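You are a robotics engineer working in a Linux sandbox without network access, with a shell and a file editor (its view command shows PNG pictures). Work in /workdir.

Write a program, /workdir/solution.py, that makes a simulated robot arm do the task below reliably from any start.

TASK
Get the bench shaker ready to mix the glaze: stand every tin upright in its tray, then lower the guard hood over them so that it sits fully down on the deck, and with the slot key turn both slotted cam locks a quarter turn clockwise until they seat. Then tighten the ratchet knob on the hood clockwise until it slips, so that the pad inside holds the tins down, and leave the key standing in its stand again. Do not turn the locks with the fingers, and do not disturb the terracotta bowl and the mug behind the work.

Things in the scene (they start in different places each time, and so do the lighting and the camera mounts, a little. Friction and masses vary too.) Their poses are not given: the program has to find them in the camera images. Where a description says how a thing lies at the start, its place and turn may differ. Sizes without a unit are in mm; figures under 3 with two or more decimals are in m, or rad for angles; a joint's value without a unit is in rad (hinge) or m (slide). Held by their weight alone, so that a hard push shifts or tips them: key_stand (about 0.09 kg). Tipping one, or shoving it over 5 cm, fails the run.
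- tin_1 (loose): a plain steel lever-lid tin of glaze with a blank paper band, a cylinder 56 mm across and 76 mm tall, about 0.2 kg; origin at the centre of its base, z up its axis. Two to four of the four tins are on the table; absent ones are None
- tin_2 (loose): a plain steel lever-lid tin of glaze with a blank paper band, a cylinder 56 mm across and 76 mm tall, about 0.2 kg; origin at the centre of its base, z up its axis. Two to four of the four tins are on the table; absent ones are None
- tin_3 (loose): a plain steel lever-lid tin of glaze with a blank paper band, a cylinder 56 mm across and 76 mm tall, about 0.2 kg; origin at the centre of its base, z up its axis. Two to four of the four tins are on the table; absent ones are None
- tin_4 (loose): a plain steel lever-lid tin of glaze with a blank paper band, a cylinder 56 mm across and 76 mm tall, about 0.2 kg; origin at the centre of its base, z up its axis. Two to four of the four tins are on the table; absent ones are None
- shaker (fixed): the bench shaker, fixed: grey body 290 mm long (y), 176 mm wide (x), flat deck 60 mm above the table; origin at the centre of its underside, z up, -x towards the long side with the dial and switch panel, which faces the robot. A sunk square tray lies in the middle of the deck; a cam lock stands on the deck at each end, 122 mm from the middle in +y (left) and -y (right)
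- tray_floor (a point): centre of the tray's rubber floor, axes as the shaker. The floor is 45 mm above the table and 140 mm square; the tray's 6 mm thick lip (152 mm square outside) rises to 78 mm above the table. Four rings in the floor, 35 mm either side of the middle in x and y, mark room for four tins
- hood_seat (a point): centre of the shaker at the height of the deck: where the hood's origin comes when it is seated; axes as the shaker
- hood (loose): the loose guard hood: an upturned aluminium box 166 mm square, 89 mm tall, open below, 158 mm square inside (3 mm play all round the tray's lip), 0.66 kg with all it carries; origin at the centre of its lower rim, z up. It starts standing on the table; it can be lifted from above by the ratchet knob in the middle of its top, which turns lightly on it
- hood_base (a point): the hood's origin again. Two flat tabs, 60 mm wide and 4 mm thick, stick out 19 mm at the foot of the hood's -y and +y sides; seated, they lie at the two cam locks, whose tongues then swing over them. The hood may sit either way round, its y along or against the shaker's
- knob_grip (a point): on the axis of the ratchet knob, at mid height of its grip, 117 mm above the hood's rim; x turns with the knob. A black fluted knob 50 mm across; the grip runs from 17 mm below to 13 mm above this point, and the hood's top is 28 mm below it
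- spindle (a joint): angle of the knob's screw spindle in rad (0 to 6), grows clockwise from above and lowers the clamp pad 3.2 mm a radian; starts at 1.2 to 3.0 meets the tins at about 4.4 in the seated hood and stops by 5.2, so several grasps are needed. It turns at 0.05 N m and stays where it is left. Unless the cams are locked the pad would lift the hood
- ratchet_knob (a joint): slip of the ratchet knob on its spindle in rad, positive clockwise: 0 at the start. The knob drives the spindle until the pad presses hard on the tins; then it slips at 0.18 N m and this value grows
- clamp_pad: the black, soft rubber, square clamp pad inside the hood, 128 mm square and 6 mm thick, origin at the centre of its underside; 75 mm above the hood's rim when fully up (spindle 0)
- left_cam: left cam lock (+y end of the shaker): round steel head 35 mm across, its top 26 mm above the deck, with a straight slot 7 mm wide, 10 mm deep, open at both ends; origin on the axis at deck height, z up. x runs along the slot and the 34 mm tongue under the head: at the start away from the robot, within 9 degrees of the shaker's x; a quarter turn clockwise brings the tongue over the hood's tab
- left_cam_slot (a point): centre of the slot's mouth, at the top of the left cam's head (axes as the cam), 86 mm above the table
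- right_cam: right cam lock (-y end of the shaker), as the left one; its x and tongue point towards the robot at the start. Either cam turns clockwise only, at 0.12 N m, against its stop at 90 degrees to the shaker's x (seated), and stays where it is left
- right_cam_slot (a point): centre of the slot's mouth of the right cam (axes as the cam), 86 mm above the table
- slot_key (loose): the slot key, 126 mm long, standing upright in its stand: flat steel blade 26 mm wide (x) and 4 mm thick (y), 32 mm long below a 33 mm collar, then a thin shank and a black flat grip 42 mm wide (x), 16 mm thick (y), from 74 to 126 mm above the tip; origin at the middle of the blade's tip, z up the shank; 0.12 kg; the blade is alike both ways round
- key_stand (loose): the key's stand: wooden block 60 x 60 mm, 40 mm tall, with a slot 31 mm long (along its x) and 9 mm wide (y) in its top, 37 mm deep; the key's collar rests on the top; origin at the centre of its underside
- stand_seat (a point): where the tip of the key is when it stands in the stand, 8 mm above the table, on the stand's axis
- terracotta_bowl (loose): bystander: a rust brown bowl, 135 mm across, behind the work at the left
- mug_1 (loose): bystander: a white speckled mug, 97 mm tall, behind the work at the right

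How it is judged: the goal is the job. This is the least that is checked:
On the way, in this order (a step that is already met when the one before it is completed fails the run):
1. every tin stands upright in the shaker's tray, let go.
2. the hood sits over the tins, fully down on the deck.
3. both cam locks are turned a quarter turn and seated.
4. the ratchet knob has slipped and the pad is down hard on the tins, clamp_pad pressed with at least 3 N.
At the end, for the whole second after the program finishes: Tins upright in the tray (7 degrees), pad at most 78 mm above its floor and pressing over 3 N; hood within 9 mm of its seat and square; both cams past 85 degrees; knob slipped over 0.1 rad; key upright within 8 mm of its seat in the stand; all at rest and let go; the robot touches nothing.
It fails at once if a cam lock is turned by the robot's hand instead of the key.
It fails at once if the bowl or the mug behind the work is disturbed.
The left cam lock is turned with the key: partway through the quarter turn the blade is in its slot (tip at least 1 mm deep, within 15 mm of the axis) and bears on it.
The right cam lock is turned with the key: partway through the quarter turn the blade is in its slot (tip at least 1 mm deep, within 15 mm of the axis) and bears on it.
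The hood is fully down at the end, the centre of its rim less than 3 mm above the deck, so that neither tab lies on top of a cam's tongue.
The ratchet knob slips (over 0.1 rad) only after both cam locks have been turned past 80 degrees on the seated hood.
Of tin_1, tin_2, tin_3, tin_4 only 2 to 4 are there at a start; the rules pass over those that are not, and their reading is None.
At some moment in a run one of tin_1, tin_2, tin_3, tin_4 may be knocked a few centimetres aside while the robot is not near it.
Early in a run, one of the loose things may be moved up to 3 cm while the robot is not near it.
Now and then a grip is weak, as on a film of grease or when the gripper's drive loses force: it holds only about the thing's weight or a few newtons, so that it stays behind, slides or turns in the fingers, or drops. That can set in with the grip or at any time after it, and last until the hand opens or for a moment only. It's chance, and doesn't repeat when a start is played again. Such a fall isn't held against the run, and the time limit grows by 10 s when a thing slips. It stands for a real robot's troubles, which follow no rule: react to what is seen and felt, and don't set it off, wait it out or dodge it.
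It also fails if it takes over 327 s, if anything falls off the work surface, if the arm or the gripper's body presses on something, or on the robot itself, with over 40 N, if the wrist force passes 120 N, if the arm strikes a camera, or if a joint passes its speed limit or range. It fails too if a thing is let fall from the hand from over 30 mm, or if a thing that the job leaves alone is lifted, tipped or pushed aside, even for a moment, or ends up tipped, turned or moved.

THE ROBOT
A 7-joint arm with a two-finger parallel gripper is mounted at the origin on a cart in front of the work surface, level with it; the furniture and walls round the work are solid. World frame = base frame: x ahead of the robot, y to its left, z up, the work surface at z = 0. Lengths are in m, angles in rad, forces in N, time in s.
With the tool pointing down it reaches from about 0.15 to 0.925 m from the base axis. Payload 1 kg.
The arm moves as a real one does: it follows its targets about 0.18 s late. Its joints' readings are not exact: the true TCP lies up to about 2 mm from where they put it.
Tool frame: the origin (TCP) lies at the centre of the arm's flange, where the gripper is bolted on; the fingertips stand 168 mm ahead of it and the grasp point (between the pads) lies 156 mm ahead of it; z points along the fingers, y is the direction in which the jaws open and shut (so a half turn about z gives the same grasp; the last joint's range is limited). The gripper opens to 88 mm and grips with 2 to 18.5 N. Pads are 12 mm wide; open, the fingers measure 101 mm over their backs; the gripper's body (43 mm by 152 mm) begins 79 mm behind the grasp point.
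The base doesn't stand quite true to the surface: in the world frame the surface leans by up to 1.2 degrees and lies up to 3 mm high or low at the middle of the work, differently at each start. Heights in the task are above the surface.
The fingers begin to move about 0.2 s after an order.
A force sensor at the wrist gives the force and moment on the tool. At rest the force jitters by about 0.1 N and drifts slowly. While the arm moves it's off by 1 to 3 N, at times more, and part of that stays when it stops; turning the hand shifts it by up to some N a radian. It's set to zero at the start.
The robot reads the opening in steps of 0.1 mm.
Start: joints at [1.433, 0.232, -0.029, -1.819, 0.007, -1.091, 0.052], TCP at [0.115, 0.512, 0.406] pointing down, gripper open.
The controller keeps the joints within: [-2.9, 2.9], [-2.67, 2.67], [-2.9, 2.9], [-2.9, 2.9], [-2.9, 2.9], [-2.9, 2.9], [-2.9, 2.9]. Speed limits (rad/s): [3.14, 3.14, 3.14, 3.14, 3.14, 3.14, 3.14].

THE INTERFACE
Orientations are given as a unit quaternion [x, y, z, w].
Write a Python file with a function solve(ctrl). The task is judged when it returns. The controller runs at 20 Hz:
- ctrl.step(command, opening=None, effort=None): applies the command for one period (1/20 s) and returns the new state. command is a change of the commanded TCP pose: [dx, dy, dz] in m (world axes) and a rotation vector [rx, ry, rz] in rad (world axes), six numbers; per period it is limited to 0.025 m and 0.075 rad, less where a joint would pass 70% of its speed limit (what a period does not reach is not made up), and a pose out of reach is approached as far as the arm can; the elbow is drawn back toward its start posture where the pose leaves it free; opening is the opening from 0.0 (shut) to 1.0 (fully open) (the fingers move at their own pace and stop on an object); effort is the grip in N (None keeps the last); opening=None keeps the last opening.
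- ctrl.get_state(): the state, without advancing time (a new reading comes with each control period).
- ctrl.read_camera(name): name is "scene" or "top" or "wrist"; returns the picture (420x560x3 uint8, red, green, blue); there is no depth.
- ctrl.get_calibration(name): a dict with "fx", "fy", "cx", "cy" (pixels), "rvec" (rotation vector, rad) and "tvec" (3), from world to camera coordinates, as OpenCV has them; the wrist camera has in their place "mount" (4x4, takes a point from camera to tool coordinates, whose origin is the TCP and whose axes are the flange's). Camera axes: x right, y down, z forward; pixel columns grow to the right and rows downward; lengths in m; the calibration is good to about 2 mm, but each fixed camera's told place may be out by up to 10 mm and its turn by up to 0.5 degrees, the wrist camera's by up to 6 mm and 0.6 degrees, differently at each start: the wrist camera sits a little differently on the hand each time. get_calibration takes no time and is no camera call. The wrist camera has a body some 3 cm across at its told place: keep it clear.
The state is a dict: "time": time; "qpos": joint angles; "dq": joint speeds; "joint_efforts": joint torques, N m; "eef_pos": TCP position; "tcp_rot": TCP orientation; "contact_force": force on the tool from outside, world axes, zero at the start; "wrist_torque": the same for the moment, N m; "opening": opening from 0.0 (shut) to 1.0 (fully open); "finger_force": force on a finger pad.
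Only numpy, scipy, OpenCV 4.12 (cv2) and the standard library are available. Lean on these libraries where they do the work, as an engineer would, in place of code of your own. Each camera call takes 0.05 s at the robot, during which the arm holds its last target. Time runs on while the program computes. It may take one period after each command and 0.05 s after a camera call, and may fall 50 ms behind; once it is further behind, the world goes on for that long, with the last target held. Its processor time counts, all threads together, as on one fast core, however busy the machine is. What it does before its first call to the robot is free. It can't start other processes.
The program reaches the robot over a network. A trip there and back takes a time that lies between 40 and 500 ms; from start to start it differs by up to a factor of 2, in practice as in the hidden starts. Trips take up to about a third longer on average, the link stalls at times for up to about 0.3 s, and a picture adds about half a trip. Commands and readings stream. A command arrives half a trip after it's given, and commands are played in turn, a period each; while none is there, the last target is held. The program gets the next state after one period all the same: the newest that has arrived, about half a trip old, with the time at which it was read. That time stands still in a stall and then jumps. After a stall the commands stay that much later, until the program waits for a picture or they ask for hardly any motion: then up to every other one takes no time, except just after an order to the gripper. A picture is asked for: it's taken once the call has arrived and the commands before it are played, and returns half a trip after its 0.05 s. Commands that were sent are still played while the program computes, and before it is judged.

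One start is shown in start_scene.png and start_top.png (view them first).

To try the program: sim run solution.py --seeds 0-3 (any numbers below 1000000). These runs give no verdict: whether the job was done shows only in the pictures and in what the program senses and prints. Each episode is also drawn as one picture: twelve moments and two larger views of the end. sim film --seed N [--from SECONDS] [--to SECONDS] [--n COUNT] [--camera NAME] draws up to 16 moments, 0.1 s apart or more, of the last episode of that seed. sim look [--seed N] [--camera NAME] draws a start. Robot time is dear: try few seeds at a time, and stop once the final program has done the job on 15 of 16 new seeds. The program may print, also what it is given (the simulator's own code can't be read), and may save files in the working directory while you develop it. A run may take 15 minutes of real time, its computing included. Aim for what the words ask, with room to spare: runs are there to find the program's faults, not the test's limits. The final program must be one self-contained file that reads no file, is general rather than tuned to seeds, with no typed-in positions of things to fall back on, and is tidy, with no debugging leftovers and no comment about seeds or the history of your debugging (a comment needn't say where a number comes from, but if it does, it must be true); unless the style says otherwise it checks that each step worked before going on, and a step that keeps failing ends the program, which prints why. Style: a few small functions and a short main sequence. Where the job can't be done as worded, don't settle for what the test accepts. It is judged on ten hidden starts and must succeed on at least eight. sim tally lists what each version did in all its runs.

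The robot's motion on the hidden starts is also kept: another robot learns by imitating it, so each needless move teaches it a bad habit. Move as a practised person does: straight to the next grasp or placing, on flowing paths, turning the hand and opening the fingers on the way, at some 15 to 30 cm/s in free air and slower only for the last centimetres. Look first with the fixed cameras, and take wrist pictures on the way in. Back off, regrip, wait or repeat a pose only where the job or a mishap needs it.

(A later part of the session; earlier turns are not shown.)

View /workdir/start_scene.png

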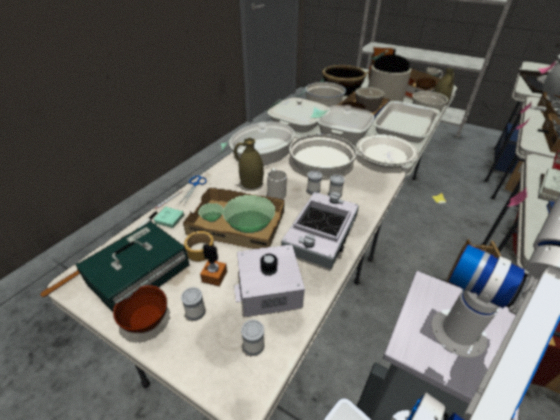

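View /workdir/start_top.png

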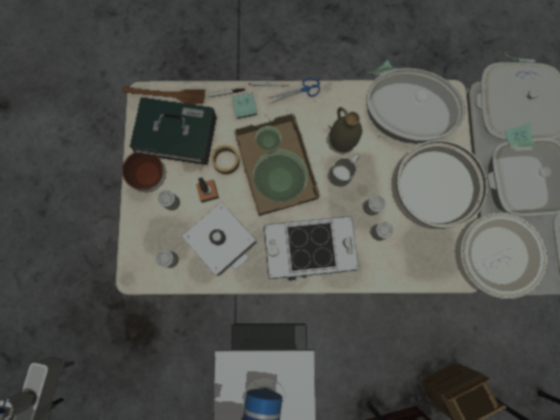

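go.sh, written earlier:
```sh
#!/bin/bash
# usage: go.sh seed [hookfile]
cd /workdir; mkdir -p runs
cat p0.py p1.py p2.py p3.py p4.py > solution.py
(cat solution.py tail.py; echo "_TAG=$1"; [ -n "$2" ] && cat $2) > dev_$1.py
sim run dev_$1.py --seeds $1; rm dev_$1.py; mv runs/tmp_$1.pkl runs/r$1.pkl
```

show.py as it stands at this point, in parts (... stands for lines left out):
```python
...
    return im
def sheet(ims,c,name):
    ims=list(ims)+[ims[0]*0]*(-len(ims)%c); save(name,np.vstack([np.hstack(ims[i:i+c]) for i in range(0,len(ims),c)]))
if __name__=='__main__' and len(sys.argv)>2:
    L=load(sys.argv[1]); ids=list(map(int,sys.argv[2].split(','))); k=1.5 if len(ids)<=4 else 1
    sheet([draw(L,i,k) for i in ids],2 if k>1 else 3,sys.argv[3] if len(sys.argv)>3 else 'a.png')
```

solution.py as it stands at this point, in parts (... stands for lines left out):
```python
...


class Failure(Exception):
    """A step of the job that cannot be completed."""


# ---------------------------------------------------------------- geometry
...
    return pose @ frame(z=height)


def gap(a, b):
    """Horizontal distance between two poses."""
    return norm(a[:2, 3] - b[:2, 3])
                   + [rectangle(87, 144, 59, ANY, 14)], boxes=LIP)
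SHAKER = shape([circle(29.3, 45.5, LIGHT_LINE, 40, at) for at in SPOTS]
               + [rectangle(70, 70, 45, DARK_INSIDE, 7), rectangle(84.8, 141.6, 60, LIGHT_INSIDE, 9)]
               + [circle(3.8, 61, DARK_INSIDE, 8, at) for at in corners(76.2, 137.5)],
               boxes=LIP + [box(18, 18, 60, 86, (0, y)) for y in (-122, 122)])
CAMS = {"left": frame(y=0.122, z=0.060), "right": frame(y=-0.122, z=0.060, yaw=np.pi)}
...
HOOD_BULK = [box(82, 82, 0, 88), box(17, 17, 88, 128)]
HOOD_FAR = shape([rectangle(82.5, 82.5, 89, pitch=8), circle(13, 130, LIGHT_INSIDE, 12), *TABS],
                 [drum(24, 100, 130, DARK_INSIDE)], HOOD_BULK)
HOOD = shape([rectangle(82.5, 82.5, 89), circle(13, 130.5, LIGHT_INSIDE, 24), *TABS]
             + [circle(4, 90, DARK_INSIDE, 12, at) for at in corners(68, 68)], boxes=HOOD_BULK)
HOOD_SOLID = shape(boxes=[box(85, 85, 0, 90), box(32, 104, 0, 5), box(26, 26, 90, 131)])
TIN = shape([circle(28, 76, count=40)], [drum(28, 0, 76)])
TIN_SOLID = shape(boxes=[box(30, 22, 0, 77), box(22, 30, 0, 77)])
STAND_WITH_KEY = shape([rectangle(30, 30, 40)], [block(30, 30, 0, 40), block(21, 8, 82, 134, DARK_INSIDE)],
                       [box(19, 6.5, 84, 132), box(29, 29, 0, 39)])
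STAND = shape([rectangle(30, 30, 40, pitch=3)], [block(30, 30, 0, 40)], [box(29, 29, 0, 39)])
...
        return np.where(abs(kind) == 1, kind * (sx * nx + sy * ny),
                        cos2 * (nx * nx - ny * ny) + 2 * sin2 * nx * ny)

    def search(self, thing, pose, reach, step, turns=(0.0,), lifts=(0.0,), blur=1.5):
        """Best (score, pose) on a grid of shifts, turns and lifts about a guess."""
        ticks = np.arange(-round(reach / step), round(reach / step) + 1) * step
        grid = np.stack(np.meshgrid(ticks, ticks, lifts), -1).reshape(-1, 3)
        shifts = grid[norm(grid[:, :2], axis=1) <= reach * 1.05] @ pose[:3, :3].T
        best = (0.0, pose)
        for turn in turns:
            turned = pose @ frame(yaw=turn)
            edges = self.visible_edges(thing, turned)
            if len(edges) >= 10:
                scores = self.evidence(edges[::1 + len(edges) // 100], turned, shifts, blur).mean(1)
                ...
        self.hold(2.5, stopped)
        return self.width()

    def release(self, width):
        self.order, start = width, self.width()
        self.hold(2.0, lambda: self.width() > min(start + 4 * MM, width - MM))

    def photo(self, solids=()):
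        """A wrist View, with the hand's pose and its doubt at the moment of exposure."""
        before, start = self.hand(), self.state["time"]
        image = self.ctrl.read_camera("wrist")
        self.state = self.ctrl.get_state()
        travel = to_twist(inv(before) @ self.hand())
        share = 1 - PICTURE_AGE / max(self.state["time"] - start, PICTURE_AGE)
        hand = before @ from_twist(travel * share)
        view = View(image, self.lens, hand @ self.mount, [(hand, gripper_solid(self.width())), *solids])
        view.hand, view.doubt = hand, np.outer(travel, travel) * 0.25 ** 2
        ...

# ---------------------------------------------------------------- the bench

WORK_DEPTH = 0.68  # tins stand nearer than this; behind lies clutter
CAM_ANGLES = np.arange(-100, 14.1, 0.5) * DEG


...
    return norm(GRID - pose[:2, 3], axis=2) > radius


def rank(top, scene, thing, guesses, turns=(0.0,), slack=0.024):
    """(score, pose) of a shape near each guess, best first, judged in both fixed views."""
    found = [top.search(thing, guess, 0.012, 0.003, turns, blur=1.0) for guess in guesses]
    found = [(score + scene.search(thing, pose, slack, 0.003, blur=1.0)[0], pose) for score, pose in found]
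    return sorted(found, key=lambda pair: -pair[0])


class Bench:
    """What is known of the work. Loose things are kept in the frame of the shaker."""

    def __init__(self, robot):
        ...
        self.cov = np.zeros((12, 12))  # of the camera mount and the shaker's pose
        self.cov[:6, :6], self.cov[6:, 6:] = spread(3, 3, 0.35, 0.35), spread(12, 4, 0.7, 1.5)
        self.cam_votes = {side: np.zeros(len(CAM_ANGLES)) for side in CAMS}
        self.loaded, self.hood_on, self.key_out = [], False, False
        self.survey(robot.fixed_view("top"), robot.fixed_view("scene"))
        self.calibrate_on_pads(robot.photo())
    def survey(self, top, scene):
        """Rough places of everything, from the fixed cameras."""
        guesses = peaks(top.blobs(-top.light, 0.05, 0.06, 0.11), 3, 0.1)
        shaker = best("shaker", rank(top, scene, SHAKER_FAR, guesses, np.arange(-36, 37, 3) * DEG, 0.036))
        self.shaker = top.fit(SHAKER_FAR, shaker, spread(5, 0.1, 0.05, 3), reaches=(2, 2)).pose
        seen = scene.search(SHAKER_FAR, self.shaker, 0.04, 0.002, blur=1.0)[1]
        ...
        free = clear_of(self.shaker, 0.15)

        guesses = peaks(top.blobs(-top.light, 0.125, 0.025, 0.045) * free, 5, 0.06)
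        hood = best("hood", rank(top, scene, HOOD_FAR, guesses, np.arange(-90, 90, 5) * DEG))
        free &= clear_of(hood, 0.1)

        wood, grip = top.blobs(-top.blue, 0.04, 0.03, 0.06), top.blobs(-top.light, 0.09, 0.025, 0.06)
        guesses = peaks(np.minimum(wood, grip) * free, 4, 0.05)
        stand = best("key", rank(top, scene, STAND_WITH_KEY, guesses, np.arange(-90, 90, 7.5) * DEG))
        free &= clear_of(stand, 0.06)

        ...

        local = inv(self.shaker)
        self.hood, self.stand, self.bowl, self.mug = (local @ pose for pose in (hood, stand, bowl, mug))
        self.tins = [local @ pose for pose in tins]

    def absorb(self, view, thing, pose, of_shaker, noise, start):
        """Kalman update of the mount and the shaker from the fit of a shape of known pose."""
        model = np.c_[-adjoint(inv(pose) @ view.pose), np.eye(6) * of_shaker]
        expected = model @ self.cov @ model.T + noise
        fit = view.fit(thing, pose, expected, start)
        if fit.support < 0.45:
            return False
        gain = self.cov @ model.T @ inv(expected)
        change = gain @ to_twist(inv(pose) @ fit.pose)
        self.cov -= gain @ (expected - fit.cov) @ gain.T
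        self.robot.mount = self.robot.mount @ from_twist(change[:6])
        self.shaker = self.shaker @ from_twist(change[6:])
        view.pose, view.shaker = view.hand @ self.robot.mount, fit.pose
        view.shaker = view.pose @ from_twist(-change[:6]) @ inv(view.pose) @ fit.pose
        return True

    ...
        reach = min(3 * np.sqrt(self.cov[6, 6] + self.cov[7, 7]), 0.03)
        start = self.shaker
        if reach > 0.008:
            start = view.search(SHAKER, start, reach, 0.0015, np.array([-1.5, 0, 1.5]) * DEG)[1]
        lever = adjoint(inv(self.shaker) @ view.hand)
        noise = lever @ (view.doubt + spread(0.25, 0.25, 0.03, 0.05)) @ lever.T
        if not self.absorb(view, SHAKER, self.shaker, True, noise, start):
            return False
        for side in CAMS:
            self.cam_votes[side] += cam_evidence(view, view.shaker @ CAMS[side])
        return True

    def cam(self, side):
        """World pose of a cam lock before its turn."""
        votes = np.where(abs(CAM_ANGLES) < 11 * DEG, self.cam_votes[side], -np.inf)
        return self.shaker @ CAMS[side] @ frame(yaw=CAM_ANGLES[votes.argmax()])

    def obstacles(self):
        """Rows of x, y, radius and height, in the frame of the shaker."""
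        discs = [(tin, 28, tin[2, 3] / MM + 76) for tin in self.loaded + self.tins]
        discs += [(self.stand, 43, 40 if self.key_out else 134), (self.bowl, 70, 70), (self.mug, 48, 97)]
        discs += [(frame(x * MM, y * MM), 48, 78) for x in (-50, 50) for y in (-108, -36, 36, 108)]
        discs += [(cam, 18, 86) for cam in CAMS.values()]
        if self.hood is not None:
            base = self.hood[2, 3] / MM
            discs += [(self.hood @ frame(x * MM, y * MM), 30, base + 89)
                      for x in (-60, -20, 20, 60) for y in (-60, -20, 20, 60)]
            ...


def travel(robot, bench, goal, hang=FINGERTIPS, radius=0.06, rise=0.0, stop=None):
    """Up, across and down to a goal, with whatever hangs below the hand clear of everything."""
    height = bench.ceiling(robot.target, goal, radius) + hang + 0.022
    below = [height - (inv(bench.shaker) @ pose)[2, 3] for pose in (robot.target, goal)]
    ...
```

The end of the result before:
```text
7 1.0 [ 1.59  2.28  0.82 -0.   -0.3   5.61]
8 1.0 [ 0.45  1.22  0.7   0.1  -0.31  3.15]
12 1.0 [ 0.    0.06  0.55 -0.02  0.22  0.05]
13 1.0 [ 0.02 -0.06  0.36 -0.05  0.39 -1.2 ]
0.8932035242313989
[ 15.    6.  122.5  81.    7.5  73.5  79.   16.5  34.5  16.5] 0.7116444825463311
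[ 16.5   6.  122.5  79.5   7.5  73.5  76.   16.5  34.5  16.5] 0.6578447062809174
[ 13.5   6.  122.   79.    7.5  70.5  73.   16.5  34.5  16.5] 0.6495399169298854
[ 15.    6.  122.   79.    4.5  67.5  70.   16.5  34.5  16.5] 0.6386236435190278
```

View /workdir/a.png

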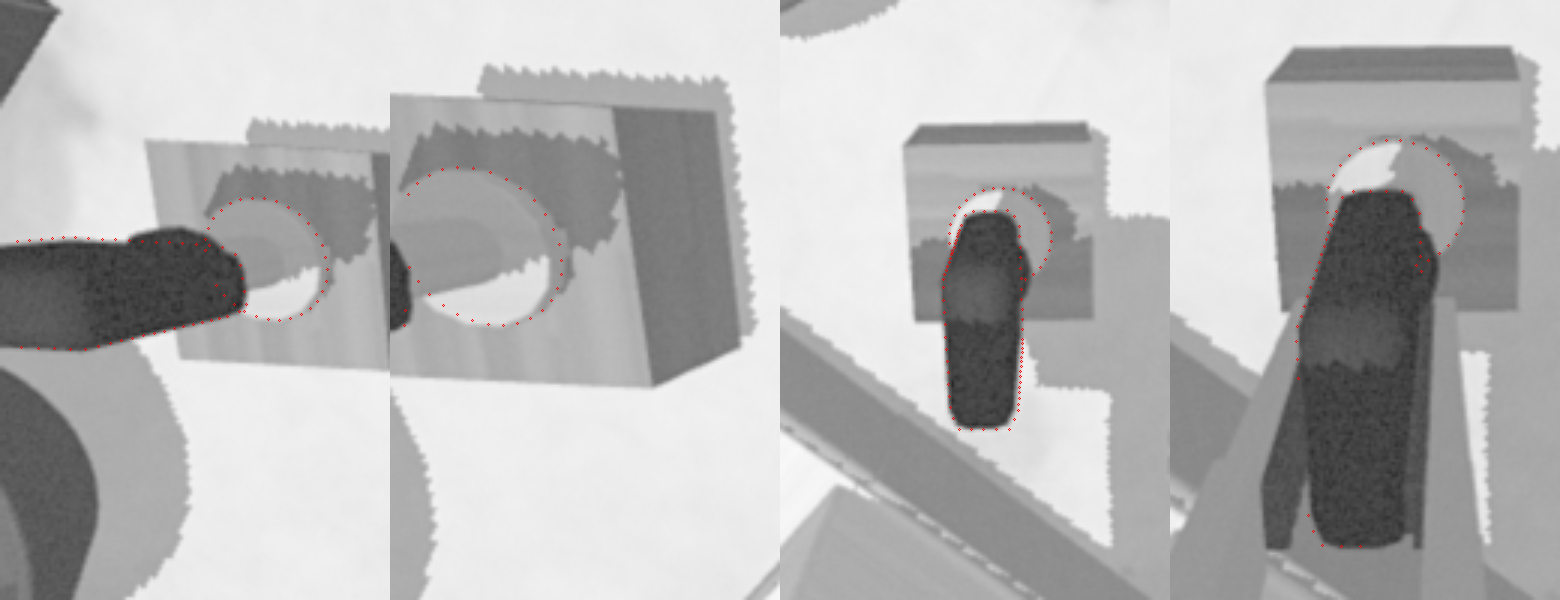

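```bash
cd /workdir; python3 - <<'E'
s=open('p0.py').read()
s=s.replace('''    """A step of the job that cannot be completed."""
''','''    """The job cannot be completed."""


class Mishap(Exception):
    """A step went wrong in a way that another attempt may mend."""
''')
s=s.replace('''def gap(a, b):''','''def lean(pose):
    """Angle between a pose's z axis and the z axis of its frame."""
    return np.arccos(np.clip(pose[2, 2], -1, 1))


def turns(limit, step, axis=2, pivot=0.0):
    """Rotations up to a limit (degrees) either way, about an axis through a point on z."""
    return [frame(z=pivot) @ from_twist(np.eye(6)[3 + axis] * angle * DEG) @ frame(z=-pivot)
            for angle in np.arange(-limit, limit + step / 2, step)]


def gap(a, b):''')
open('p0.py','w').write(s)

s=open('p1.py').read()
a=s.index('STAND_WITH_KEY'); b=s.index('KEY_SOLID')
s=s[:a]+'''KEY_GRIP = (np.vstack([block(*size)[0] for size in ((15, 6, 77, 126), (21, 6, 80, 122), (16.5, 8, 80, 122))]),
            DARK_INSIDE)
KEY = shape([circle(16.5, 34.5)], [KEY_GRIP], [box(19, 6.5, 81, 122)])
STAND = shape([rectangle(30, 30, 40, pitch=3)], [block(30, 30, 0, 40)], [box(29, 29, 0, 39)])
STAND_WITH_KEY = shape([STAND.edges], STAND.hulls + [(KEY_GRIP[0] + [0, 0, 0.008], DARK_INSIDE)],
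                       STAND.boxes + [box(19, 6.5, 89, 130)])
'''+s[b:]
s=s.replace("circle(3.8, 61,","circle(4.2, 61,").replace("circle(4, 90,","circle(4.2, 90,").replace("circle(13, 130.5,","circle(12.8, 130.5,")
open('p1.py','w').write(s)

s=open('p2.py').read()
s=s.replace('''turns=(0.0,), lifts=(0.0,), blur=1.5):''','''variants=(frame(),), lifts=(0.0,), blur=1.5):''')
s=s.replace('''on a grid of shifts, turns and lifts about a guess''','''among variants of a guess, shifted over a grid and lifted''')
s=s.replace('''        for turn in turns:
            turned = pose @ frame(yaw=turn)
''','''        for variant in variants:
            turned = pose @ variant
''')
open('p2.py','w').write(s)

s=open('p3.py').read()
s=s.replace("guesses, turns=(0.0,), slack","guesses, variants=(frame(),), slack").replace("0.003, turns, blur","0.003, variants, blur")
s=s.replace("np.arange(-36, 37, 3) * DEG","turns(36, 3)").replace("np.arange(-90, 90, 5) * DEG","turns(90, 5)").replace("np.arange(-90, 90, 7.5) * DEG","turns(90, 7.5)").replace("np.array([-1.5, 0, 1.5]) * DEG","turns(1.5, 1.5)")
s=s.replace('''        before, start = self.hand(), self.state["time"]
''','''        before, earlier = self.hand(), self.state
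''').replace('''        share = 1 - PICTURE_AGE / max(self.state["time"] - start, PICTURE_AGE)
''','''        elapsed = 1 - PICTURE_AGE / max(self.state["time"] - earlier["time"], PICTURE_AGE)
        slowing = np.clip(norm(self.state["dq"]) / max(norm(earlier["dq"]), 1e-6), 0.05, 0.99)
        share = (1 - slowing ** elapsed) / (1 - slowing)
''')
s=s.replace('''        self.robot.mount = self.robot.mount @ from_twist(change[:6])
        self.shaker = self.shaker @ from_twist(change[6:])
        view.pose, view.shaker = view.hand @ self.robot.mount, fit.pose
        view.shaker = view.pose @ from_twist(-change[:6]) @ inv(view.pose) @ fit.pose
        return True
''','''        self.robot.mount = self.robot.mount @ from_twist(change[:6])
        self.shaker = self.shaker @ from_twist(change[6:])
        return fit.pose
''').replace('''        if fit.support < 0.45:
            return False''','''        if fit.support < 0.45:
            return None''').replace('''        """Kalman update of the mount and the shaker from the fit of a shape of known pose."""''','''        """Kalman update of the mount and the shaker; returns the shape's pose in the view."""''')
s=s.replace('''        if not self.absorb(view, SHAKER, self.shaker, True, noise, start):
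            return False
        for side in CAMS:
            self.cam_votes[side] += cam_evidence(view, view.shaker @ CAMS[side])
        return True
''','''        seen = self.absorb(view, SHAKER, self.shaker, True, noise, start)
        if seen is None:
            return False
        for side in CAMS:
            self.cam_votes[side] += cam_evidence(view, seen @ CAMS[side])
        return True
''')
s=s.replace("CAM_ANGLES = np.arange(-100, 14.1, 0.5) * DEG","CAM_ANGLES = np.arange(-11, 11.1, 0.5) * DEG")
a=s.index("    def cam(self"); b=s.index("    def obstacles")
s=s[:a]+'''    def cam_angle(self, side):
        """A cam's turn from its nominal start: as last felt, or else as seen."""
        return self.cam_felt.get(side, CAM_ANGLES[self.cam_votes[side].argmax()])

'''+s[b:]
s=s.replace("self.loaded, self.hood_on, self.key_out = [], False, False","self.cam_felt, self.loaded = {}, []")
s=s.replace('''        self.tins = [local @ pose for pose in tins]
''','''        self.key, self.tins = raised(self.stand, KEY_SEAT), [local @ pose for pose in tins]
''').replace('''WORK_DEPTH =''','''KEY_SEAT = 0.008  # the key's tip above the table, in its stand
WORK_DEPTH =''')
s=s.replace('''        discs += [(self.stand, 43, 40 if self.key_out else 134), ''','''        discs += [(self.stand, 43, 40), ''').replace('''        if self.hood is not None:
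            base''','''        if self.key is not None:
            discs.append((self.key, 24, self.key[2, 3] / MM + 126))
        if self.hood is not None:
            base''')
s=s.replace('''Loose things are kept in the frame of the shaker."""''','''Loose things are kept in the frame of the shaker; None when held."""''')
s=s.replace('''    def release(self, width):''','''    def lost(self, width):
        """A stop condition: the fingers have closed past the width of what they held."""
        return lambda: self.width() < width - 5 * MM

    def pushed(self, limit):
        """A stop condition: something pushes the hand up by more than it does now."""
        rest = self.force()[2]
        return lambda: self.force()[2] > rest + limit

    def release(self, width):''')
open('p3.py','w').write(s)
E
cat > p4.py <<'E'


# ---------------------------------------------------------------- moves common to all steps

FINGERTIPS = 0.012  # below the grasp point


def travel(robot, bench, goal, hang=FINGERTIPS, radius=0.06, rise=0.0, stop=None):
    """Up, across and down to a goal, with whatever hangs below the hand clear of everything."""
    height = bench.ceiling(robot.target, goal, radius) + hang + 0.028
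    start_up, goal_up = (height - (inv(bench.shaker) @ pose)[2, 3] for pose in (robot.target, goal))
    return robot.move((frame(z=max(start_up, rise)) @ robot.target, 0.22),
                      (frame(z=max(goal_up, 0)) @ goal, FAST), (goal, BRISK), stop=stop)


def descend(robot, goal, stop=None):
    """Lines up over a goal on the way down, and slows for the last centimetre."""
    aligned = max(0.012, 0.55 * (inv(goal) @ robot.target)[2, 3])
    return robot.move((raised(goal, aligned), BRISK), (raised(goal, 0.012), BRISK), (goal, SLOW), stop=stop)


def seize(robot, hand, width, name):
    """Goes down to a grasp and closes on a thing of the given width."""
    opening = robot.order
    if not descend(robot, hand, robot.pushed(12)):
        robot.move((raised(robot.hand(), 0.04), BRISK))
        raise Mishap(f"the fingers met something on the way to the {name}")
    if abs(robot.grasp() - width) > 5 * MM:
        robot.release(opening)
        raise Mishap(f"the fingers missed the {name}")


def carry(robot, bench, goal, name, **clearance):
    if not travel(robot, bench, goal, stop=robot.lost(robot.width()), **clearance):
        raise Mishap(f"the {name} slipped from the fingers")


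def insert(robot, goal, speed, name):
    """Lowers a held thing straight into its place; backs off if it is stopped short."""
    start, width = robot.target, robot.width()
    pushed, lost = robot.pushed(5), robot.lost(width)

    def blocked():
        return pushed() and (inv(goal) @ robot.hand())[2, 3] > 2.5 * MM

    aligned = raised(goal, (inv(goal) @ start)[2, 3] - 5 * MM)
    if robot.move((aligned, speed), (goal, speed), stop=lambda: blocked() or lost()):
        robot.hold(0.6, lambda: blocked() or (inv(goal) @ robot.hand())[2, 3] < 1.2 * MM)
    if not lost() and (inv(goal) @ robot.hand())[2, 3] > 2.5 * MM:
        robot.move((start, BRISK))
        raise Mishap(f"the {name} caught on the way in")


def in_hand(view, thing, grip, cov, name):
    """A held thing's pose in the hand frame, also if it has slid or swung since the grasp."""
    fit = view.fit(thing, view.hand @ grip, cov, reaches=(10, 5, 3, 2, 2))
    if fit.support < 0.7:
        start = view.search(thing, view.hand @ grip, 0.006, 0.002, turns(24, 3, 1, -grip[2, 3]),
                            np.arange(-36, 13, 3) * MM, blur=2.0)[1]
        fit = max(fit, view.fit(thing, start, cov), key=lambda f: f.support)
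    if fit.support < 0.4:
        raise Mishap(f"the {name} is not seen in the hand")
    return inv(view.hand) @ fit.pose


def attempt(step, *args, tries=5):
    for _ in range(tries):
        try:
            return step(*args)
        except Mishap as mishap:
            print(f"{step.__name__}: {mishap}")
    raise Failure(f"{step.__name__} went wrong {tries} times")


# ---------------------------------------------------------------- tins

TIN_WIDTH, TIN_GRASP, TIN_OPENING = 0.056, 0.058, 0.078
# Opposite corners first, so that the pad bears evenly. The jaws lie along either diagonal in
# turn, which keeps them clear of the neighbours and lets the camera's mount be calibrated.
TRAY_SPOTS = [frame(x * MM, y * MM, 0.045, yaw * DEG)
              for x, y, yaw in ((-35, -35, 45), (35, 35, -45), (-35, 35, -45), (35, -35, 45))]


def tin_grasp(robot, bench, tin, next_yaw):
    """Hand pose on an upright tin, with room for the fingers and the least turning."""
    def cost(hand):
        turning = abs(wrap(yaw_of(hand) - yaw_of(robot.target))) + 0.8 * abs(wrap(yaw_of(hand) - next_yaw))
        return turning + 150 * max(0.022 - bench.finger_room(hand, TIN_OPENING), 0)

    centred = raised(tin, TIN_GRASP) @ frame(yaw=-wrist_turn(tin))
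    return min((centred @ turn for turn in turns(120, 10)), key=cost)


def spot_tin(view, guess, reach):
    """World pose of an upright tin near a guess, or None."""
    score, start = view.search(TIN, guess, reach, 0.0025, blur=2.0)
    fit = view.fit(TIN, start, spread(5, 3, 0.2, 1))
    return fit.pose if score > 0.45 and fit.support > 0.7 else None


def pick_tin(robot, bench, guess, next_yaw):
    robot.order = TIN_OPENING
    travel(robot, bench, raised(tin_grasp(robot, bench, guess, next_yaw), 0.095),
           rise=0.065 * bool(bench.loaded))
    view = robot.photo(bench.solids())
    for reach in (0.025, 0.09):
        tin = spot_tin(view, guess, reach)
        if tin is not None:
            return seize(robot, tin_grasp(robot, bench, tin, next_yaw), TIN_WIDTH, "tin")
    raise Mishap("no tin where one was expected")


def place_tin(robot, bench, spot):
    carry(robot, bench, raised(bench.shaker @ spot, TIN_GRASP + 0.06), "tin",
          hang=TIN_GRASP, radius=0.05, rise=0.03)
    robot.settle(3 * MM)
    view = robot.photo(bench.solids())
    grip = in_hand(view, TIN, frame(z=-TIN_GRASP), spread(3, 3, 1, 1), "tin")
    view.solids.append((view.hand @ grip, TIN_SOLID))
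    in_camera = inv(robot.mount) @ grip
    if not bench.see_shaker(view):
        raise Mishap("the tray is not seen")
    descend(robot, bench.shaker @ spot @ inv(robot.mount @ in_camera), robot.pushed(10))
    robot.settle(2 * MM)
    robot.release(0.070)
    view = robot.photo(bench.solids())
    standing = view.fit(TIN, bench.shaker @ spot, spread(3, 3, 2, 1), reaches=(10, 5, 3, 2))
    offset = inv(bench.shaker @ spot) @ standing.pose
    if standing.support < 0.5 or norm(offset[:3, 3]) > 0.008 or lean(offset) > 5 * DEG:
        raise Mishap("the tin does not stand on its ring")
    view.solids.append((standing.pose, TIN_SOLID))
    bench.see_shaker(view)


def load_tin(robot, bench):
    spot = TRAY_SPOTS[len(bench.loaded)]
    nearest = np.argmin([gap(bench.shaker @ tin, robot.target) for tin in bench.tins])
    guess = bench.shaker @ bench.tins.pop(nearest)
    try:
        pick_tin(robot, bench, guess, yaw_of(bench.shaker @ spot))
        place_tin(robot, bench, spot)
    except Mishap:
        bench.tins.append(frame(*(inv(bench.shaker) @ robot.hand())[:2, 3]))
        raise
    bench.loaded.append(spot)


# ---------------------------------------------------------------- hood

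KNOB_WIDTH, KNOB_GRASP, KNOB_OPENING = 0.048, 0.114, 0.072
HOOD_GRIP = frame(z=-KNOB_GRASP, yaw=-np.pi / 2)  # the camera looks down past a tab
HALF_TURNS = (frame(), frame(yaw=np.pi))


def plan_hood(robot, bench):
    """The hood and its seat, each taken the way round that needs the least turning."""
    def turning(pair):
        hands = [robot.target] + [bench.shaker @ pose @ inv(HOOD_GRIP) for pose in pair]
        yaws = [to_coords(hand)[5] for hand in hands] + [0]
        return abs(np.diff(yaws)) @ [1, 1, 0.3] + 9 * (abs(wrist_turn(hands[1])) > 2.4)

    return min(((bench.hood @ a, frame(z=0.060) @ b) for a in HALF_TURNS for b in HALF_TURNS), key=turning)


def pick_hood(robot, bench, guess):
    robot.order = KNOB_OPENING
    travel(robot, bench, raised(guess @ inv(HOOD_GRIP), 0.07), rise=0.065)
    view = robot.photo()
    start = view.search(HOOD_FAR, guess, 0.05, 0.003, turns(15, 3), blur=2.0)[1]
    fit = view.fit(HOOD, start, spread(5, 2, 0.3, 3))
    if fit.support < 0.6:
        raise Mishap("the hood is not where it was")
    bench.hood = inv(bench.shaker) @ fit.pose
    seize(robot, fit.pose @ inv(HOOD_GRIP), KNOB_WIDTH, "knob")
    bench.hood = None


def lower_hood(robot, bench, seat):
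    robot.settle()
    view = robot.photo()
    grip = in_hand(view, HOOD, HOOD_GRIP, spread(3, 3, 1, 3), "hood")
    view.solids.append((view.hand @ grip, HOOD_SOLID))
    in_camera = inv(robot.mount) @ grip
    bench.see_shaker(view)
    insert(robot, raised(bench.shaker @ seat, -MM) @ inv(robot.mount @ in_camera), 0.04, "hood")


def seat_hood(robot, bench):
    hood, seat = plan_hood(robot, bench)
    pick_hood(robot, bench, bench.shaker @ hood)
    try:
        carry(robot, bench, raised(bench.shaker @ seat, 0.042) @ inv(HOOD_GRIP), "hood",
              hang=KNOB_GRASP, radius=0.13)
        attempt(lower_hood, robot, bench, seat)
    except Mishap:
        bench.hood = inv(bench.shaker) @ robot.hand() @ HOOD_GRIP
        bench.hood = frame(*bench.hood[:2, 3], 0, yaw_of(bench.hood))
        raise
    robot.release(KNOB_OPENING)
    fit = robot.photo().fit(HOOD, bench.shaker @ seat, spread(2, 3, 1, 2), reaches=(8, 4, 2, 2))
    bench.hood = inv(bench.shaker) @ fit.pose
    offset = inv(seat) @ bench.hood
    if fit.support < 0.55 or abs(offset[2, 3]) > 3 * MM or lean(offset) > 2 * DEG:
        raise Mishap("the hood is not fully down")


# ---------------------------------------------------------------- key and cams

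KEY_WIDTH, KEY_GRASP, KEY_OPENING = 0.016, 0.103, 0.040
KEY_GRIP_POSE = frame(z=-KEY_GRASP)
KEY_DOUBT = spread(1.5, 2, 0.7, 0.2)
SLOT_DEPTH = 0.0185  # the key's tip above the deck, 7.5 mm into a slot
SLOT_PLAY = 8.3 * DEG  # the hand leads a cam by this much


def facing(pose):
    """Of the two ways round, the one nearer the middle of the wrist's range."""
    return min((pose @ half for half in HALF_TURNS), key=lambda p: abs(wrist_turn(p)))


def take_key(robot, bench):
    stand = facing(bench.shaker @ bench.stand)
    robot.order = max(robot.order, KEY_OPENING)
    travel(robot, bench, raised(stand, 0.18), rise=0.06)
    robot.order = KEY_OPENING
    view = robot.photo(bench.solids())
    start = view.search(STAND_WITH_KEY, stand, 0.05, 0.003, turns(15, 5), blur=2.0)[1]
    fit = view.fit(STAND_WITH_KEY, start, spread(5, 2, 0.3, 5))
    if fit.support < 0.6:
        raise Mishap("the key is not in its stand")
    bench.stand = inv(bench.shaker) @ fit.pose
    seize(robot, raised(fit.pose, KEY_SEAT + KEY_GRASP), KEY_WIDTH, "key")
    bench.key = None


def key_grip(view):
    """The key's pose in the hand; across the jaws the pads fix it better than a picture can."""
    twist = to_twist(in_hand(view, KEY, KEY_GRIP_POSE, KEY_DOUBT, "key"))
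    return from_twist(twist * [1, 0, 1, 0, 1, 0])


def turn_key(robot, bench, side, cam):
    """Turns the inserted key until the cam is felt to reach its stop."""
    start, rest, width = robot.target, robot.torque(), robot.width()
    begin = wrap(yaw_of(inv(cam) @ start), np.pi)
    sweep = begin + np.pi / 2 + SLOT_PLAY + 2 * DEG
    torques = []

    def turned(angle):
        return cam @ frame(yaw=-angle) @ inv(cam) @ start

    def twisted():
        torques.append(robot.torque() - rest)
        return abs(robot.width() - width) > 2 * MM

    def at_stop():
        return torques[-1] > np.median(torques) + 0.04

    angles = smooth_path([[0], [sweep - 0.08], [sweep]], [(sweep - 0.08) / 1.2, 0.15])[:, 0]
    if robot.follow(map(turned, angles), twisted):
        robot.hold(0.5, lambda: twisted() or at_stop())
    reached = begin - wrap(yaw_of(start) - yaw_of(robot.hand()))
    robot.move((turned(begin - reached - 6 * DEG), SLOW))
    if twisted() or np.median(torques) < 0.06 or reached > -np.pi / 2 - SLOT_PLAY + 2.5 * DEG:
        raise Mishap(f"the {side} cam did not turn to its stop")


def lock_cam(robot, bench, side):
    if bench.key is not None:
        take_key(robot, bench)
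    cam = bench.shaker @ CAMS[side]
    slot = facing(cam @ frame(yaw=bench.cam_angle(side)))
    carry(robot, bench, raised(slot, 0.040) @ inv(KEY_GRIP_POSE), "key", hang=KEY_GRASP, radius=0.02, rise=0.045)
    robot.settle()
    grip = key_grip(robot.photo(bench.solids()))
    insert(robot, raised(slot, SLOT_DEPTH) @ inv(grip), 0.04, "key")
    turn_key(robot, bench, side, cam)


def return_key(robot, bench):
    stand = bench.shaker @ bench.stand
    carry(robot, bench, raised(stand, 0.055) @ inv(KEY_GRIP_POSE), "key", hang=KEY_GRASP, radius=0.02, rise=0.045)
    robot.settle(1.5 * MM)
    view = robot.photo(bench.solids())
    grip = key_grip(view)
    view.solids.append((view.hand @ grip, KEY_SOLID))
    stand = view.fit(STAND, stand, spread(3, 1, 0.2, 3), reaches=(10, 5, 3, 2)).pose
    insert(robot, raised(stand, KEY_SEAT - 0.5 * MM) @ inv(grip), SLOW, "key")
    robot.release(KNOB_OPENING)
    fit = robot.photo(bench.solids()).fit(KEY, raised(stand, KEY_SEAT), KEY_DOUBT, reaches=(10, 5, 3, 2))
    bench.key = inv(bench.shaker) @ fit.pose
    if fit.support < 0.5 or norm((inv(stand) @ fit.pose)[:3, 3] - [0, 0, KEY_SEAT]) > 5 * MM:
        raise Mishap("the key does not stand in its stand")


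# ---------------------------------------------------------------- knob

KNOB_SWEEP = 4.85  # rad, as much as the wrist's range allows in one grasp


def knob_mark(view):
    """Direction of the white mark on the held knob, in the hand frame."""
    angles = np.arange(-180, 180, 2) * DEG
    radii = np.linspace(0.016, 0.020, 5)[:, None]
    ring = np.dstack([radii * np.cos(angles), radii * np.sin(angles), 0 * radii * angles + 0.130 - KNOB_GRASP])
    return angles[np.median(sample(view.grey, view.project(apply(view.hand, ring))), 0).argmax()]


def tighten_knob(robot, bench):
    hood = bench.shaker @ bench.hood
    wound = frame(yaw=KNOB_SWEEP / 2 - wrist_turn(hood))
    robot.order = KNOB_OPENING
    travel(robot, bench, raised(hood, KNOB_GRASP + 0.05) @ wound, rise=0.05)
    robot.settle(3 * MM)
    knob = raised(robot.photo().fit(HOOD, hood, spread(1, 0.5, 0.1, 2)).pose, KNOB_GRASP) @ wound
    seize(robot, knob, KNOB_WIDTH, "knob")
    rest, mark = robot.torque(), knob_mark(robot.photo())
    torques = []

    def slipping():
        """The torque has stepped up from that of the free spindle, and stays level."""
        torques.append(robot.torque() - rest)
        if len(torques) < 16:
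            return False
        earlier, latest = np.median(torques[-8:-4]), np.median(torques[-4:])
        free = np.percentile(torques[-32:-8], 20)
        return abs(latest - earlier) < 0.02 and min(earlier, latest) > min(max(free, 0.03) + 0.08, 0.14)

    angles = smooth_path([[0], [KNOB_SWEEP]], [KNOB_SWEEP / TURN_RATE])[:, 0]
    ran_out = robot.follow((knob @ frame(yaw=-angle) for angle in angles), slipping)
    robot.hold(0.25)
    slid = abs(wrap(knob_mark(robot.photo()) - mark)) > 12 * DEG
    robot.release(KNOB_OPENING)
    if ran_out or slid:
        raise Mishap("the fingers slid on the knob" if slid else "the knob does not slip yet")


def solve(ctrl):
    robot = Robot(ctrl)
    try:
        bench = Bench(robot)
        while bench.tins:
            attempt(load_tin, robot, bench)
        attempt(seat_hood, robot, bench)
        for side in CAMS:
            attempt(lock_cam, robot, bench, side)
        attempt(return_key, robot, bench)
        attempt(tighten_knob, robot, bench)
        robot.move((raised(robot.target, 0.06), BRISK))
        robot.settle()
    except Failure as reason:
        print("Stopped:", reason)
E
cat > rep.py <<'E'
exec(open('show.py').read().split("if __name__")[0])
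for s in sys.argv[1:]:
    L=load(s); print('== seed',s)
    for f in L['fits']:
        if f['hand'] is None: continue
        d=to_twist(inv(f['prior'])@f['pose'])/MM; h=to_twist(inv(f['hand'])@f['pose'])/MM
        print(f"{L['pics'][f['pic']]['b']['time']:5.1f} {f['pic']:2d} {f['name']:14s} {f['support']:.2f}",np.round(d,1),'inhand',np.round(h[:5],1) if f['name'] in('TIN','KEY') else np.round(h[:3],1))
E
cat >> tail.py <<'E'
    st=[r for c,o,r in _L['steps']]; ev=[]
    for (c,o,r),p in zip(_L['steps'][3:],st):
        if o==0 and abs(r['opening']-p['opening'])<.003 and r['opening']>.05 and 0<r['finger_force']<15: ev.append((round(r['time'],1),round(r['finger_force'],1)))
    _print('weak:',ev[:3],len(ev),'cams',_L.get('cams'))
_ca=Bench.cam_angle
def _c(self,side):
    r=_ca(self,side); v=self.cam_votes[side]; _L.setdefault('cams',{})[side]=(round(float(r/DEG),1),round(float(v.max()),1),round(float(np.median(v)),1)); _L['votes']=self.cam_votes; _L['shaker']=self.shaker; return r
Bench.cam_angle=_c
E
sed -i 's|^cat p0.py p1.py p2.py p3.py p4.py > solution.py||' go.sh
cat > many.sh <<'E'
#!/bin/bash
cd /workdir; cat p0.py p1.py p2.py p3.py p4.py > solution.py
for s in $1; do ./go.sh $s $2 > runs/log$s.txt 2>&1 & while [ $(jobs -r | wc -l) -ge 3 ]; do sleep 1; done; done; wait
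for s in $1; do grep -v -e '^1 run' -e 'printed:' runs/log$s.txt | sed 's/peaks (.*limit):/peaks/'; done
E
chmod +x many.sh; time ./many.sh "1 11 24"; python3 rep.py 1 11 24
```

```text
seed 1: ran (79.12 s, 0.78 s of it while the program computed)
  peaks {'wrist_N': 11.0, 'joint_speed': 0.59}
    [ 57.5|20] lock_cam: the key caught on the way in
    weak: [(50.2, 10.4), (50.2, 8.9), (50.3, 8.7)] 6 cams {'left': (-2.0, 141.4, 90.1), 'right': (-1.5, 167.0, 114.7)}
seed 1 drawn, picture: /workdir/pics/film_45_1.png
seed 11: ran (76.58 s, 0.55 s of it while the program computed)
  peaks {'wrist_N': 9.8, 'joint_speed': 0.53}
    weak: [] 0 cams {'left': (-5.5, 146.7, 96.5), 'right': (-0.5, 216.1, 125.5)}
seed 11 drawn, picture: /workdir/pics/film_47_11.png
seed 24: ran (26.02 s, 0.62 s of it while the program computed)
  peaks {'wrist_N': 35.62, 'joint_speed': 0.53}
    [ 20.3|9] load_tin: the fingers met something on the way to the tin
    [ 21.2|10] load_tin: no tin where one was expected
    [ 22.2|11] load_tin: no tin where one was expected
    [ 23.2|12] load_tin: no tin where one was expected
    [ 24.3|13] load_tin: no tin where one was expected
    [ 24.3|13] Stopped: load_tin went wrong 5 times
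    weak: [] 0 cams None
seed 24 drawn, picture: /workdir/pics/film_46_24.png
== seed 1
  0.8  2 PADS           0.90 [-1.9  3.2  1.8  2.   2.8 -2.6] inhand [-1.9  3.2  1.8]
  2.9  3 TIN            0.91 [ 0.2 -1.9 -2.4  0.7  5.5 -2. ] inhand [  -8.3  -19.2 -158.1    5.2    5.7]
  7.8  4 TIN            0.97 [-0.8  1.   0.9  7.2  5.8  8.4] inhand [ -0.8   1.  -57.1   7.2   5.8]
  7.8  4 SHAKER         0.90 [  0.7 -11.6   0.8   6.1   7.7  11.8] inhand [  41.1   -9.  -164.1]
  9.4  5 TIN            0.82 [  2.3   1.    0.6  18.7 -15.2  -4.1] inhand [  1.3   2.3 -56.7  24.8  -8.9]
  9.4  5 SHAKER         0.96 [-0.3  0.3  0.5  1.6  3.8 -0.2] inhand [  48.2    2.4 -102.1]
 10.8  6 TIN            0.95 [-1.1  0.7 -1.3 -1.5  1.1  0.1] inhand [ -10.5   -7.7 -159.1    0.8    3.5]
 15.1  7 TIN            0.87 [0.6 0.6 1.8 0.7 5.9 5.8] inhand [  0.6   0.6 -56.2   0.7   5.9]
 15.1  7 SHAKER         0.93 [ 1.3 -0.8 -0.5 -2.2  1.1 -0.1] inhand [   1.2  -49.2 -165.2]
 16.6  8 TIN            0.72 [  2.3  -0.7  -0.2 -13.6 -21.9  -0.8] inhand [  1.9  -0.7 -56.9 -13.4 -13.3]
 16.6  8 SHAKER         0.85 [ 0.3 -0.1 -0.   0.4  0.3  0.2] inhand [  -0.4  -49.4 -101.7]
 18.4  9 TIN            0.99 [ 0.4 -0.6 -1.3 -2.   1.2 -2.6] inhand [  11.6   -8.2 -158.    -0.9    3. ]
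 22.6 10 TIN            0.92 [-0.5 -0.5  1.  -4.7 -0.1 -5.9] inhand [ -0.5  -0.5 -57.   -4.7  -0.1]
 22.6 10 SHAKER         0.95 [ 0.2  0.3 -0.5 -0.8 -0.5  0.5] inhand [  48.6    0.5 -165.2]
 24.1 11 TIN            0.81 [  2.2   0.6   0.    1.7 -19.2   7. ] inhand [  1.5   0.3 -57.7  -3.3 -17.6]
 24.1 11 SHAKER         0.73 [ 0.  -0.  -0.4 -0.7 -0.7  0. ] inhand [  48.8   -0.9 -103.2]
 26.8 12 TIN            0.97 [ 0.5  1.1 -3.7 -0.9  1.5  1. ] inhand [   7.7    5.6 -161.7   -0.8    1.7]
 32.1 13 TIN            0.63 [ -2.6   0.7  -7.7  -6.3 -17.7   0.1] inhand [ -2.6   0.7 -65.7  -6.3 -17.7]
 32.1 13 TIN            0.61 [  1.2  -1.3   1.1  -1.9 -18.9  -3.5] inhand [ -2.8   0.7 -65.9  -1.9 -18.9]
 32.1 13 SHAKER         0.90 [-0.2 -0.7 -0.3 -1.3  0.8 -0. ] inhand [  -0.6   49.5 -165. ]
 33.6 14 TIN            0.82 [ 1.6 -1.7 -0.6 -5.9  6.3  7.3] inhand [ -1.   -0.5 -67.1 -11.3 -11.3]
 33.6 14 SHAKER         0.88 [ 0.1 -0.2 -0.1 -0.2  0.3 -0.2] inhand [  -1.8   50.3 -111.9]
 35.5 15 HOOD           0.95 [ -0.5   1.4  -1.1   1.   -0.7 -31.3] inhand [  11.2    3.2 -185.8]
 39.9 16 HOOD           0.92 [ 0.3 -0.4 -0.4 -3.4 -2.3 -3.2] inhand [  -0.4   -0.3 -114.4]
 39.9 16 SHAKER         0.83 [ 0.1 -0.1 -0.1 -0.5 -0.3 -0.2] inhand [  -0.5    0.1 -216.4]
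 41.9 17 HOOD           0.85 [0.4 0.1 0.  1.2 1.6 2.4] inhand [   0.3    0.5 -114.4]
 44.5 18 STAND_WITH_KEY 0.97 [  0.9   0.8  -1.1  -0.6   2.1 -20.8] inhand [   6.5   -1.2 -189.1]
 48.9 19 KEY            0.81 [-1.6  0.3 -0.1  6.  12.   0.5] inhand [  -1.6    0.3 -103.1    6.    12. ]
 56.3 20 KEY            0.64 [-0.7  0.6 -0.3 -9.3 15.7  0.6] inhand [  -0.7    0.6 -103.3   -9.3   15.7]
 56.3 20 KEY            0.41 [-0.1  1.  -0.6  6.2  3.8  0.1] inhand [ -25.7    5.  -122.3    6.2  213.2]
 59.0 21 KEY            0.83 [-1.3 -0.2 -1.2  1.2 21.4  1.1] inhand [  -1.3   -0.2 -104.2    1.2   21.4]
 66.3 22 KEY            0.74 [-2.1  0.3 -1.8  3.8 25.5  0.6] inhand [  -2.1    0.3 -104.8    3.8   25.5]
 66.3 22 STAND          1.00 [-1.3 -0.2 -0.2 -0.2  0.8 -1.3] inhand [  -1.4   -0.  -159.1]
 68.1 23 KEY            0.92 [-0.4  0.2 -0.5  0.4  1.8 -0.1] inhand [  -2.4    0.6 -104.9    0.8   27.7]
 71.0 24 HOOD           0.89 [ 0.  -0.1 -0.2  0.2  0.8  2.3] inhand [   0.3    1.1 -166.1]
== seed 11
  0.8  2 PADS           0.93 [-4.1 -2.4 -1.3 -5.5  3.1  0.4] inhand [-4.1 -2.4 -1.3]
  2.2  3 TIN            0.79 [-0.2 -3.4 -8.3 -1.6 -1.9 -0.4] inhand [   5.4  -26.6 -165.8   -1.7   -1.3]
  6.1  4 TIN            0.97 [ -1.8  -0.5  -1.8 -12.1   4.    5. ] inhand [ -1.8  -0.5 -59.8 -12.1   4. ]
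  6.1  4 SHAKER         0.95 [ 19.1  -0.4  -6.   -5.1 -12.1 -56.3] inhand [  61.3  -14.6 -170.7]
  7.7  5 TIN            0.78 [  2.2  -0.2   0.1  -5.9 -17.2   3.9] inhand [ -0.5  -0.5 -59.9 -16.  -10.9]
  7.7  5 SHAKER         0.95 [-0.1 -0.2  0.1  1.3 -0.  -0.2] inhand [  46.3   -0.5 -105.2]
  9.6  6 TIN            0.96 [-2.9  0.  -2.6 -2.6  0.7  3.3] inhand [  -6.5   22.6 -160.    -4.2    5.1]
 13.5  7 TIN            0.72 [ -2.1   0.4  -7.   -9.5 -16.4  -0.2] inhand [ -2.1   0.4 -65.   -9.5 -16.4]
 13.5  7 SHAKER         0.91 [ 0.3  0.4 -0.1  0.7  1.7 -0.3] inhand [  -0.6  -50.2 -165. ]
 14.9  8 TIN            0.88 [ 1.8 -1.5 -0.2 -5.7 25.   2.3] inhand [ -0.5  -1.9 -66.  -15.4  10. ]
 14.9  8 SHAKER         0.94 [ 0.  -0.1 -0.   0.2  1.6 -0.3] inhand [  -1.6  -50.4 -110.4]
 17.3  9 TIN            0.87 [-1.8 -0.4 -0.8 -1.   1.1 -1.5] inhand [  15.    -6.1 -159.7   -0.2    4.7]
 22.2 10 TIN            0.72 [ -2.3   0.4  -8.4  -8.5 -17.5  -1.1] inhand [ -2.3   0.4 -66.4  -8.5 -17.5]
 22.2 10 SHAKER         0.95 [ 0.   0.2 -0.4  0.1 -0.5  0.1] inhand [  48.2    0.6 -165.6]
 23.6 11 TIN            0.79 [  1.7  -1.7  -1.1 -14.2 -17.7   0.3] inhand [ -0.8  -1.1 -68.3 -22.6 -33.4]
 23.6 11 SHAKER         0.89 [ 0.2  0.2 -0.3 -0.3 -0.8 -0. ] inhand [  47.8    0.4 -111.6]
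 26.4 12 TIN            0.93 [-1.9  1.6 -1.9 -1.   1.  -0.6] inhand [  15.4   18.1 -161.4    0.3    2.5]
 31.4 13 TIN            0.90 [-0.  -0.1  1.  -3.2  0.5  0.4] inhand [ -0.   -0.1 -57.   -3.2   0.5]
 31.4 13 SHAKER         0.77 [ 0.1 -0.7 -0.2 -1.2 -0.5 -0.4] inhand [  -0.5   49.2 -165.1]
 32.9 14 TIN            0.87 [ -0.8  -0.8  -0.4 -22.4   3.9  -0. ] inhand [ -1.4  -0.9 -58.4 -24.5   6.1]
 32.9 14 SHAKER         0.92 [ 0.1 -0.2 -0.1 -0.4  0.4 -0.3] inhand [  -0.6   49.2 -103.2]
 35.0 15 HOOD           0.89 [-0.3 -1.3 -0.8 -0.9  2.6 27.5] inhand [  13.8    7.5 -186.4]
 39.9 16 HOOD           0.89 [ 0.8  0.1  0.6  4.8 -8.4  7.4] inhand [   0.1   -0.8 -113.4]
 39.9 16 SHAKER         0.89 [-0.1  0.  -0.1  0.6  0.5 -0. ] inhand [  -0.8    0.4 -216.5]
 42.0 17 HOOD           0.91 [ 0.5  0.9 -0.1  7.8 -6.7 -1. ] inhand [   1.1   -2.3 -114.1]
 44.5 18 STAND_WITH_KEY 0.98 [  0.4  -0.2  -1.1  -1.6   0.  -59. ] inhand [  -0.8   11.7 -191.6]
 49.2 19 KEY            0.85 [-1.3  0.1  0.6  1.2 10.7  0.6] inhand [  -1.3    0.1 -102.4    1.2   10.7]
 56.6 20 KEY            0.80 [-1.4  0.2  0.7  2.3 12.   0.5] inhand [  -1.4    0.2 -102.3    2.3   12. ]
 63.7 21 KEY            0.90 [ 0.1  0.2  0.4  1.9 -1.4  0. ] inhand [   0.1    0.2 -102.6    1.9   -1.4]
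 63.7 21 STAND          0.99 [0.  0.1 0.8 0.  0.7 5.4] inhand [  -0.7   -0.1 -158.3]
 65.5 22 KEY            0.91 [ 0.   0.2  0.   0.4  0.9 -0.8] inhand [  -0.1    0.1 -102.9    0.6    1. ]
 68.7 23 HOOD           0.89 [-0.1  0.  -0.1 -0.9  0.9 -3.1] inhand [   0.5    1.  -166.6]
== seed 24
  0.8  2 PADS           0.90 [ 5.1  3.7 -1.4  2.6 -4.2 -2.4] inhand [ 5.1  3.7 -1.4]
  2.8  3 TIN            0.80 [ 1.6  0.6  3.8 -1.3  2.4 -0.7] inhand [  11.4  -28.7 -153.     2.2    3.9]
  8.2  4 TIN            0.95 [  2.7   1.1   3.5   8.6 -23.6  -4.2] inhand [  2.7   1.1 -54.5   8.6 -23.6]
  8.2  4 SHAKER         0.95 [  4.6 -10.9  -3.3  13.   -7.4   5.8] inhand [  44.4  -11.  -168.1]
  9.8  5 TIN            0.78 [  2.5   0.1  -0.6   5.5 -31.2  -4.8] inhand [  5.    1.8 -55.2  14.3 -52.6]
  9.8  5 SHAKER         0.90 [ 0.2  0.5  0.3  3.7 -3.3 -0.1] inhand [ 53.4   2.1 -98.2]
 11.3  6 TIN            0.99 [-2.8 -1.5 -2.6  0.7  0.1  0.4] inhand [  -8.9   -9.6 -160.1    3.6    0.4]
 15.7  7 TIN            0.92 [ 0.2  0.7  1.1  0.9 -1.2 -1.7] inhand [  0.2   0.7 -56.9   0.9  -1.2]
 15.7  7 SHAKER         0.92 [ 2.1 -0.4 -0.5  3.3 -4.   0.8] inhand [   1.3  -48.3 -165.5]
 17.1  8 TIN            0.77 [  2.6  -0.4  -0.4  -2.6 -28.1  -4.2] inhand [  2.   -0.6 -57.4  -4.2 -29.9]
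 17.1  8 SHAKER         0.90 [ 0.2 -0.2 -0.1 -1.  -0.2  0.4] inhand [  -0.5  -49.8 -102.1]
 18.7  9 TIN            0.57 [ 0.4  0.  -6.2 -1.6  1.6 -0.6] inhand [  32.4   -4.3 -164.4   -1.6    4.5]
 18.7  9 TIN            0.73 [ 1.2  1.4 -4.6  2.9  0.8  0.6] inhand [  48.2    1.8 -162.8    3.     5.4]
 21.2 10 TIN            0.41 [-2.3 -0.7 -2.1 -0.3  1.2  0.1] inhand [  -2.3  -27.4 -168.4   -1.6    2.7]
 21.2 10 TIN            0.50 [ 0.5 -0.8  3.8 -0.5  1.9  0.4] inhand [  13.7  -33.2 -162.5   -2.     3.3]
 22.2 11 TIN            0.45 [-1.9 -0.4 -2.4 -1.6  1.2  0.8] inhand [  -1.8  -26.2 -165.7   -1.5   -0.1]
 22.2 11 TIN            0.58 [ 0.3 -2.4  1.  -0.8  1.6  0.4] inhand [  13.4  -31.8 -162.3   -1.     0.6]
 23.2 12 TIN            0.39 [-1.  -0.9  0.2 -1.3  1.1  0.1] inhand [  -0.5  -26.7 -162.2   -2.    -0.2]
 23.2 12 TIN            0.57 [-0.9  1.  -1.2 -1.2  0.5  1.6] inhand [  15.6  -32.9 -163.5   -1.6   -0.7]
 24.3 13 TIN            0.43 [-0.9 -1.5 -1.4 -1.5  1.7  0.4] inhand [  -0.4  -26.4 -164.7   -2.4    0.5]
 24.3 13 TIN            0.52 [-0.7  0.3  0.7 -1.7  0.2  0.6] inhand [  16.   -32.6 -162.5   -2.    -0.9]

real	1m27.312s
user	0m0.380s
sys	0m0.103s
```

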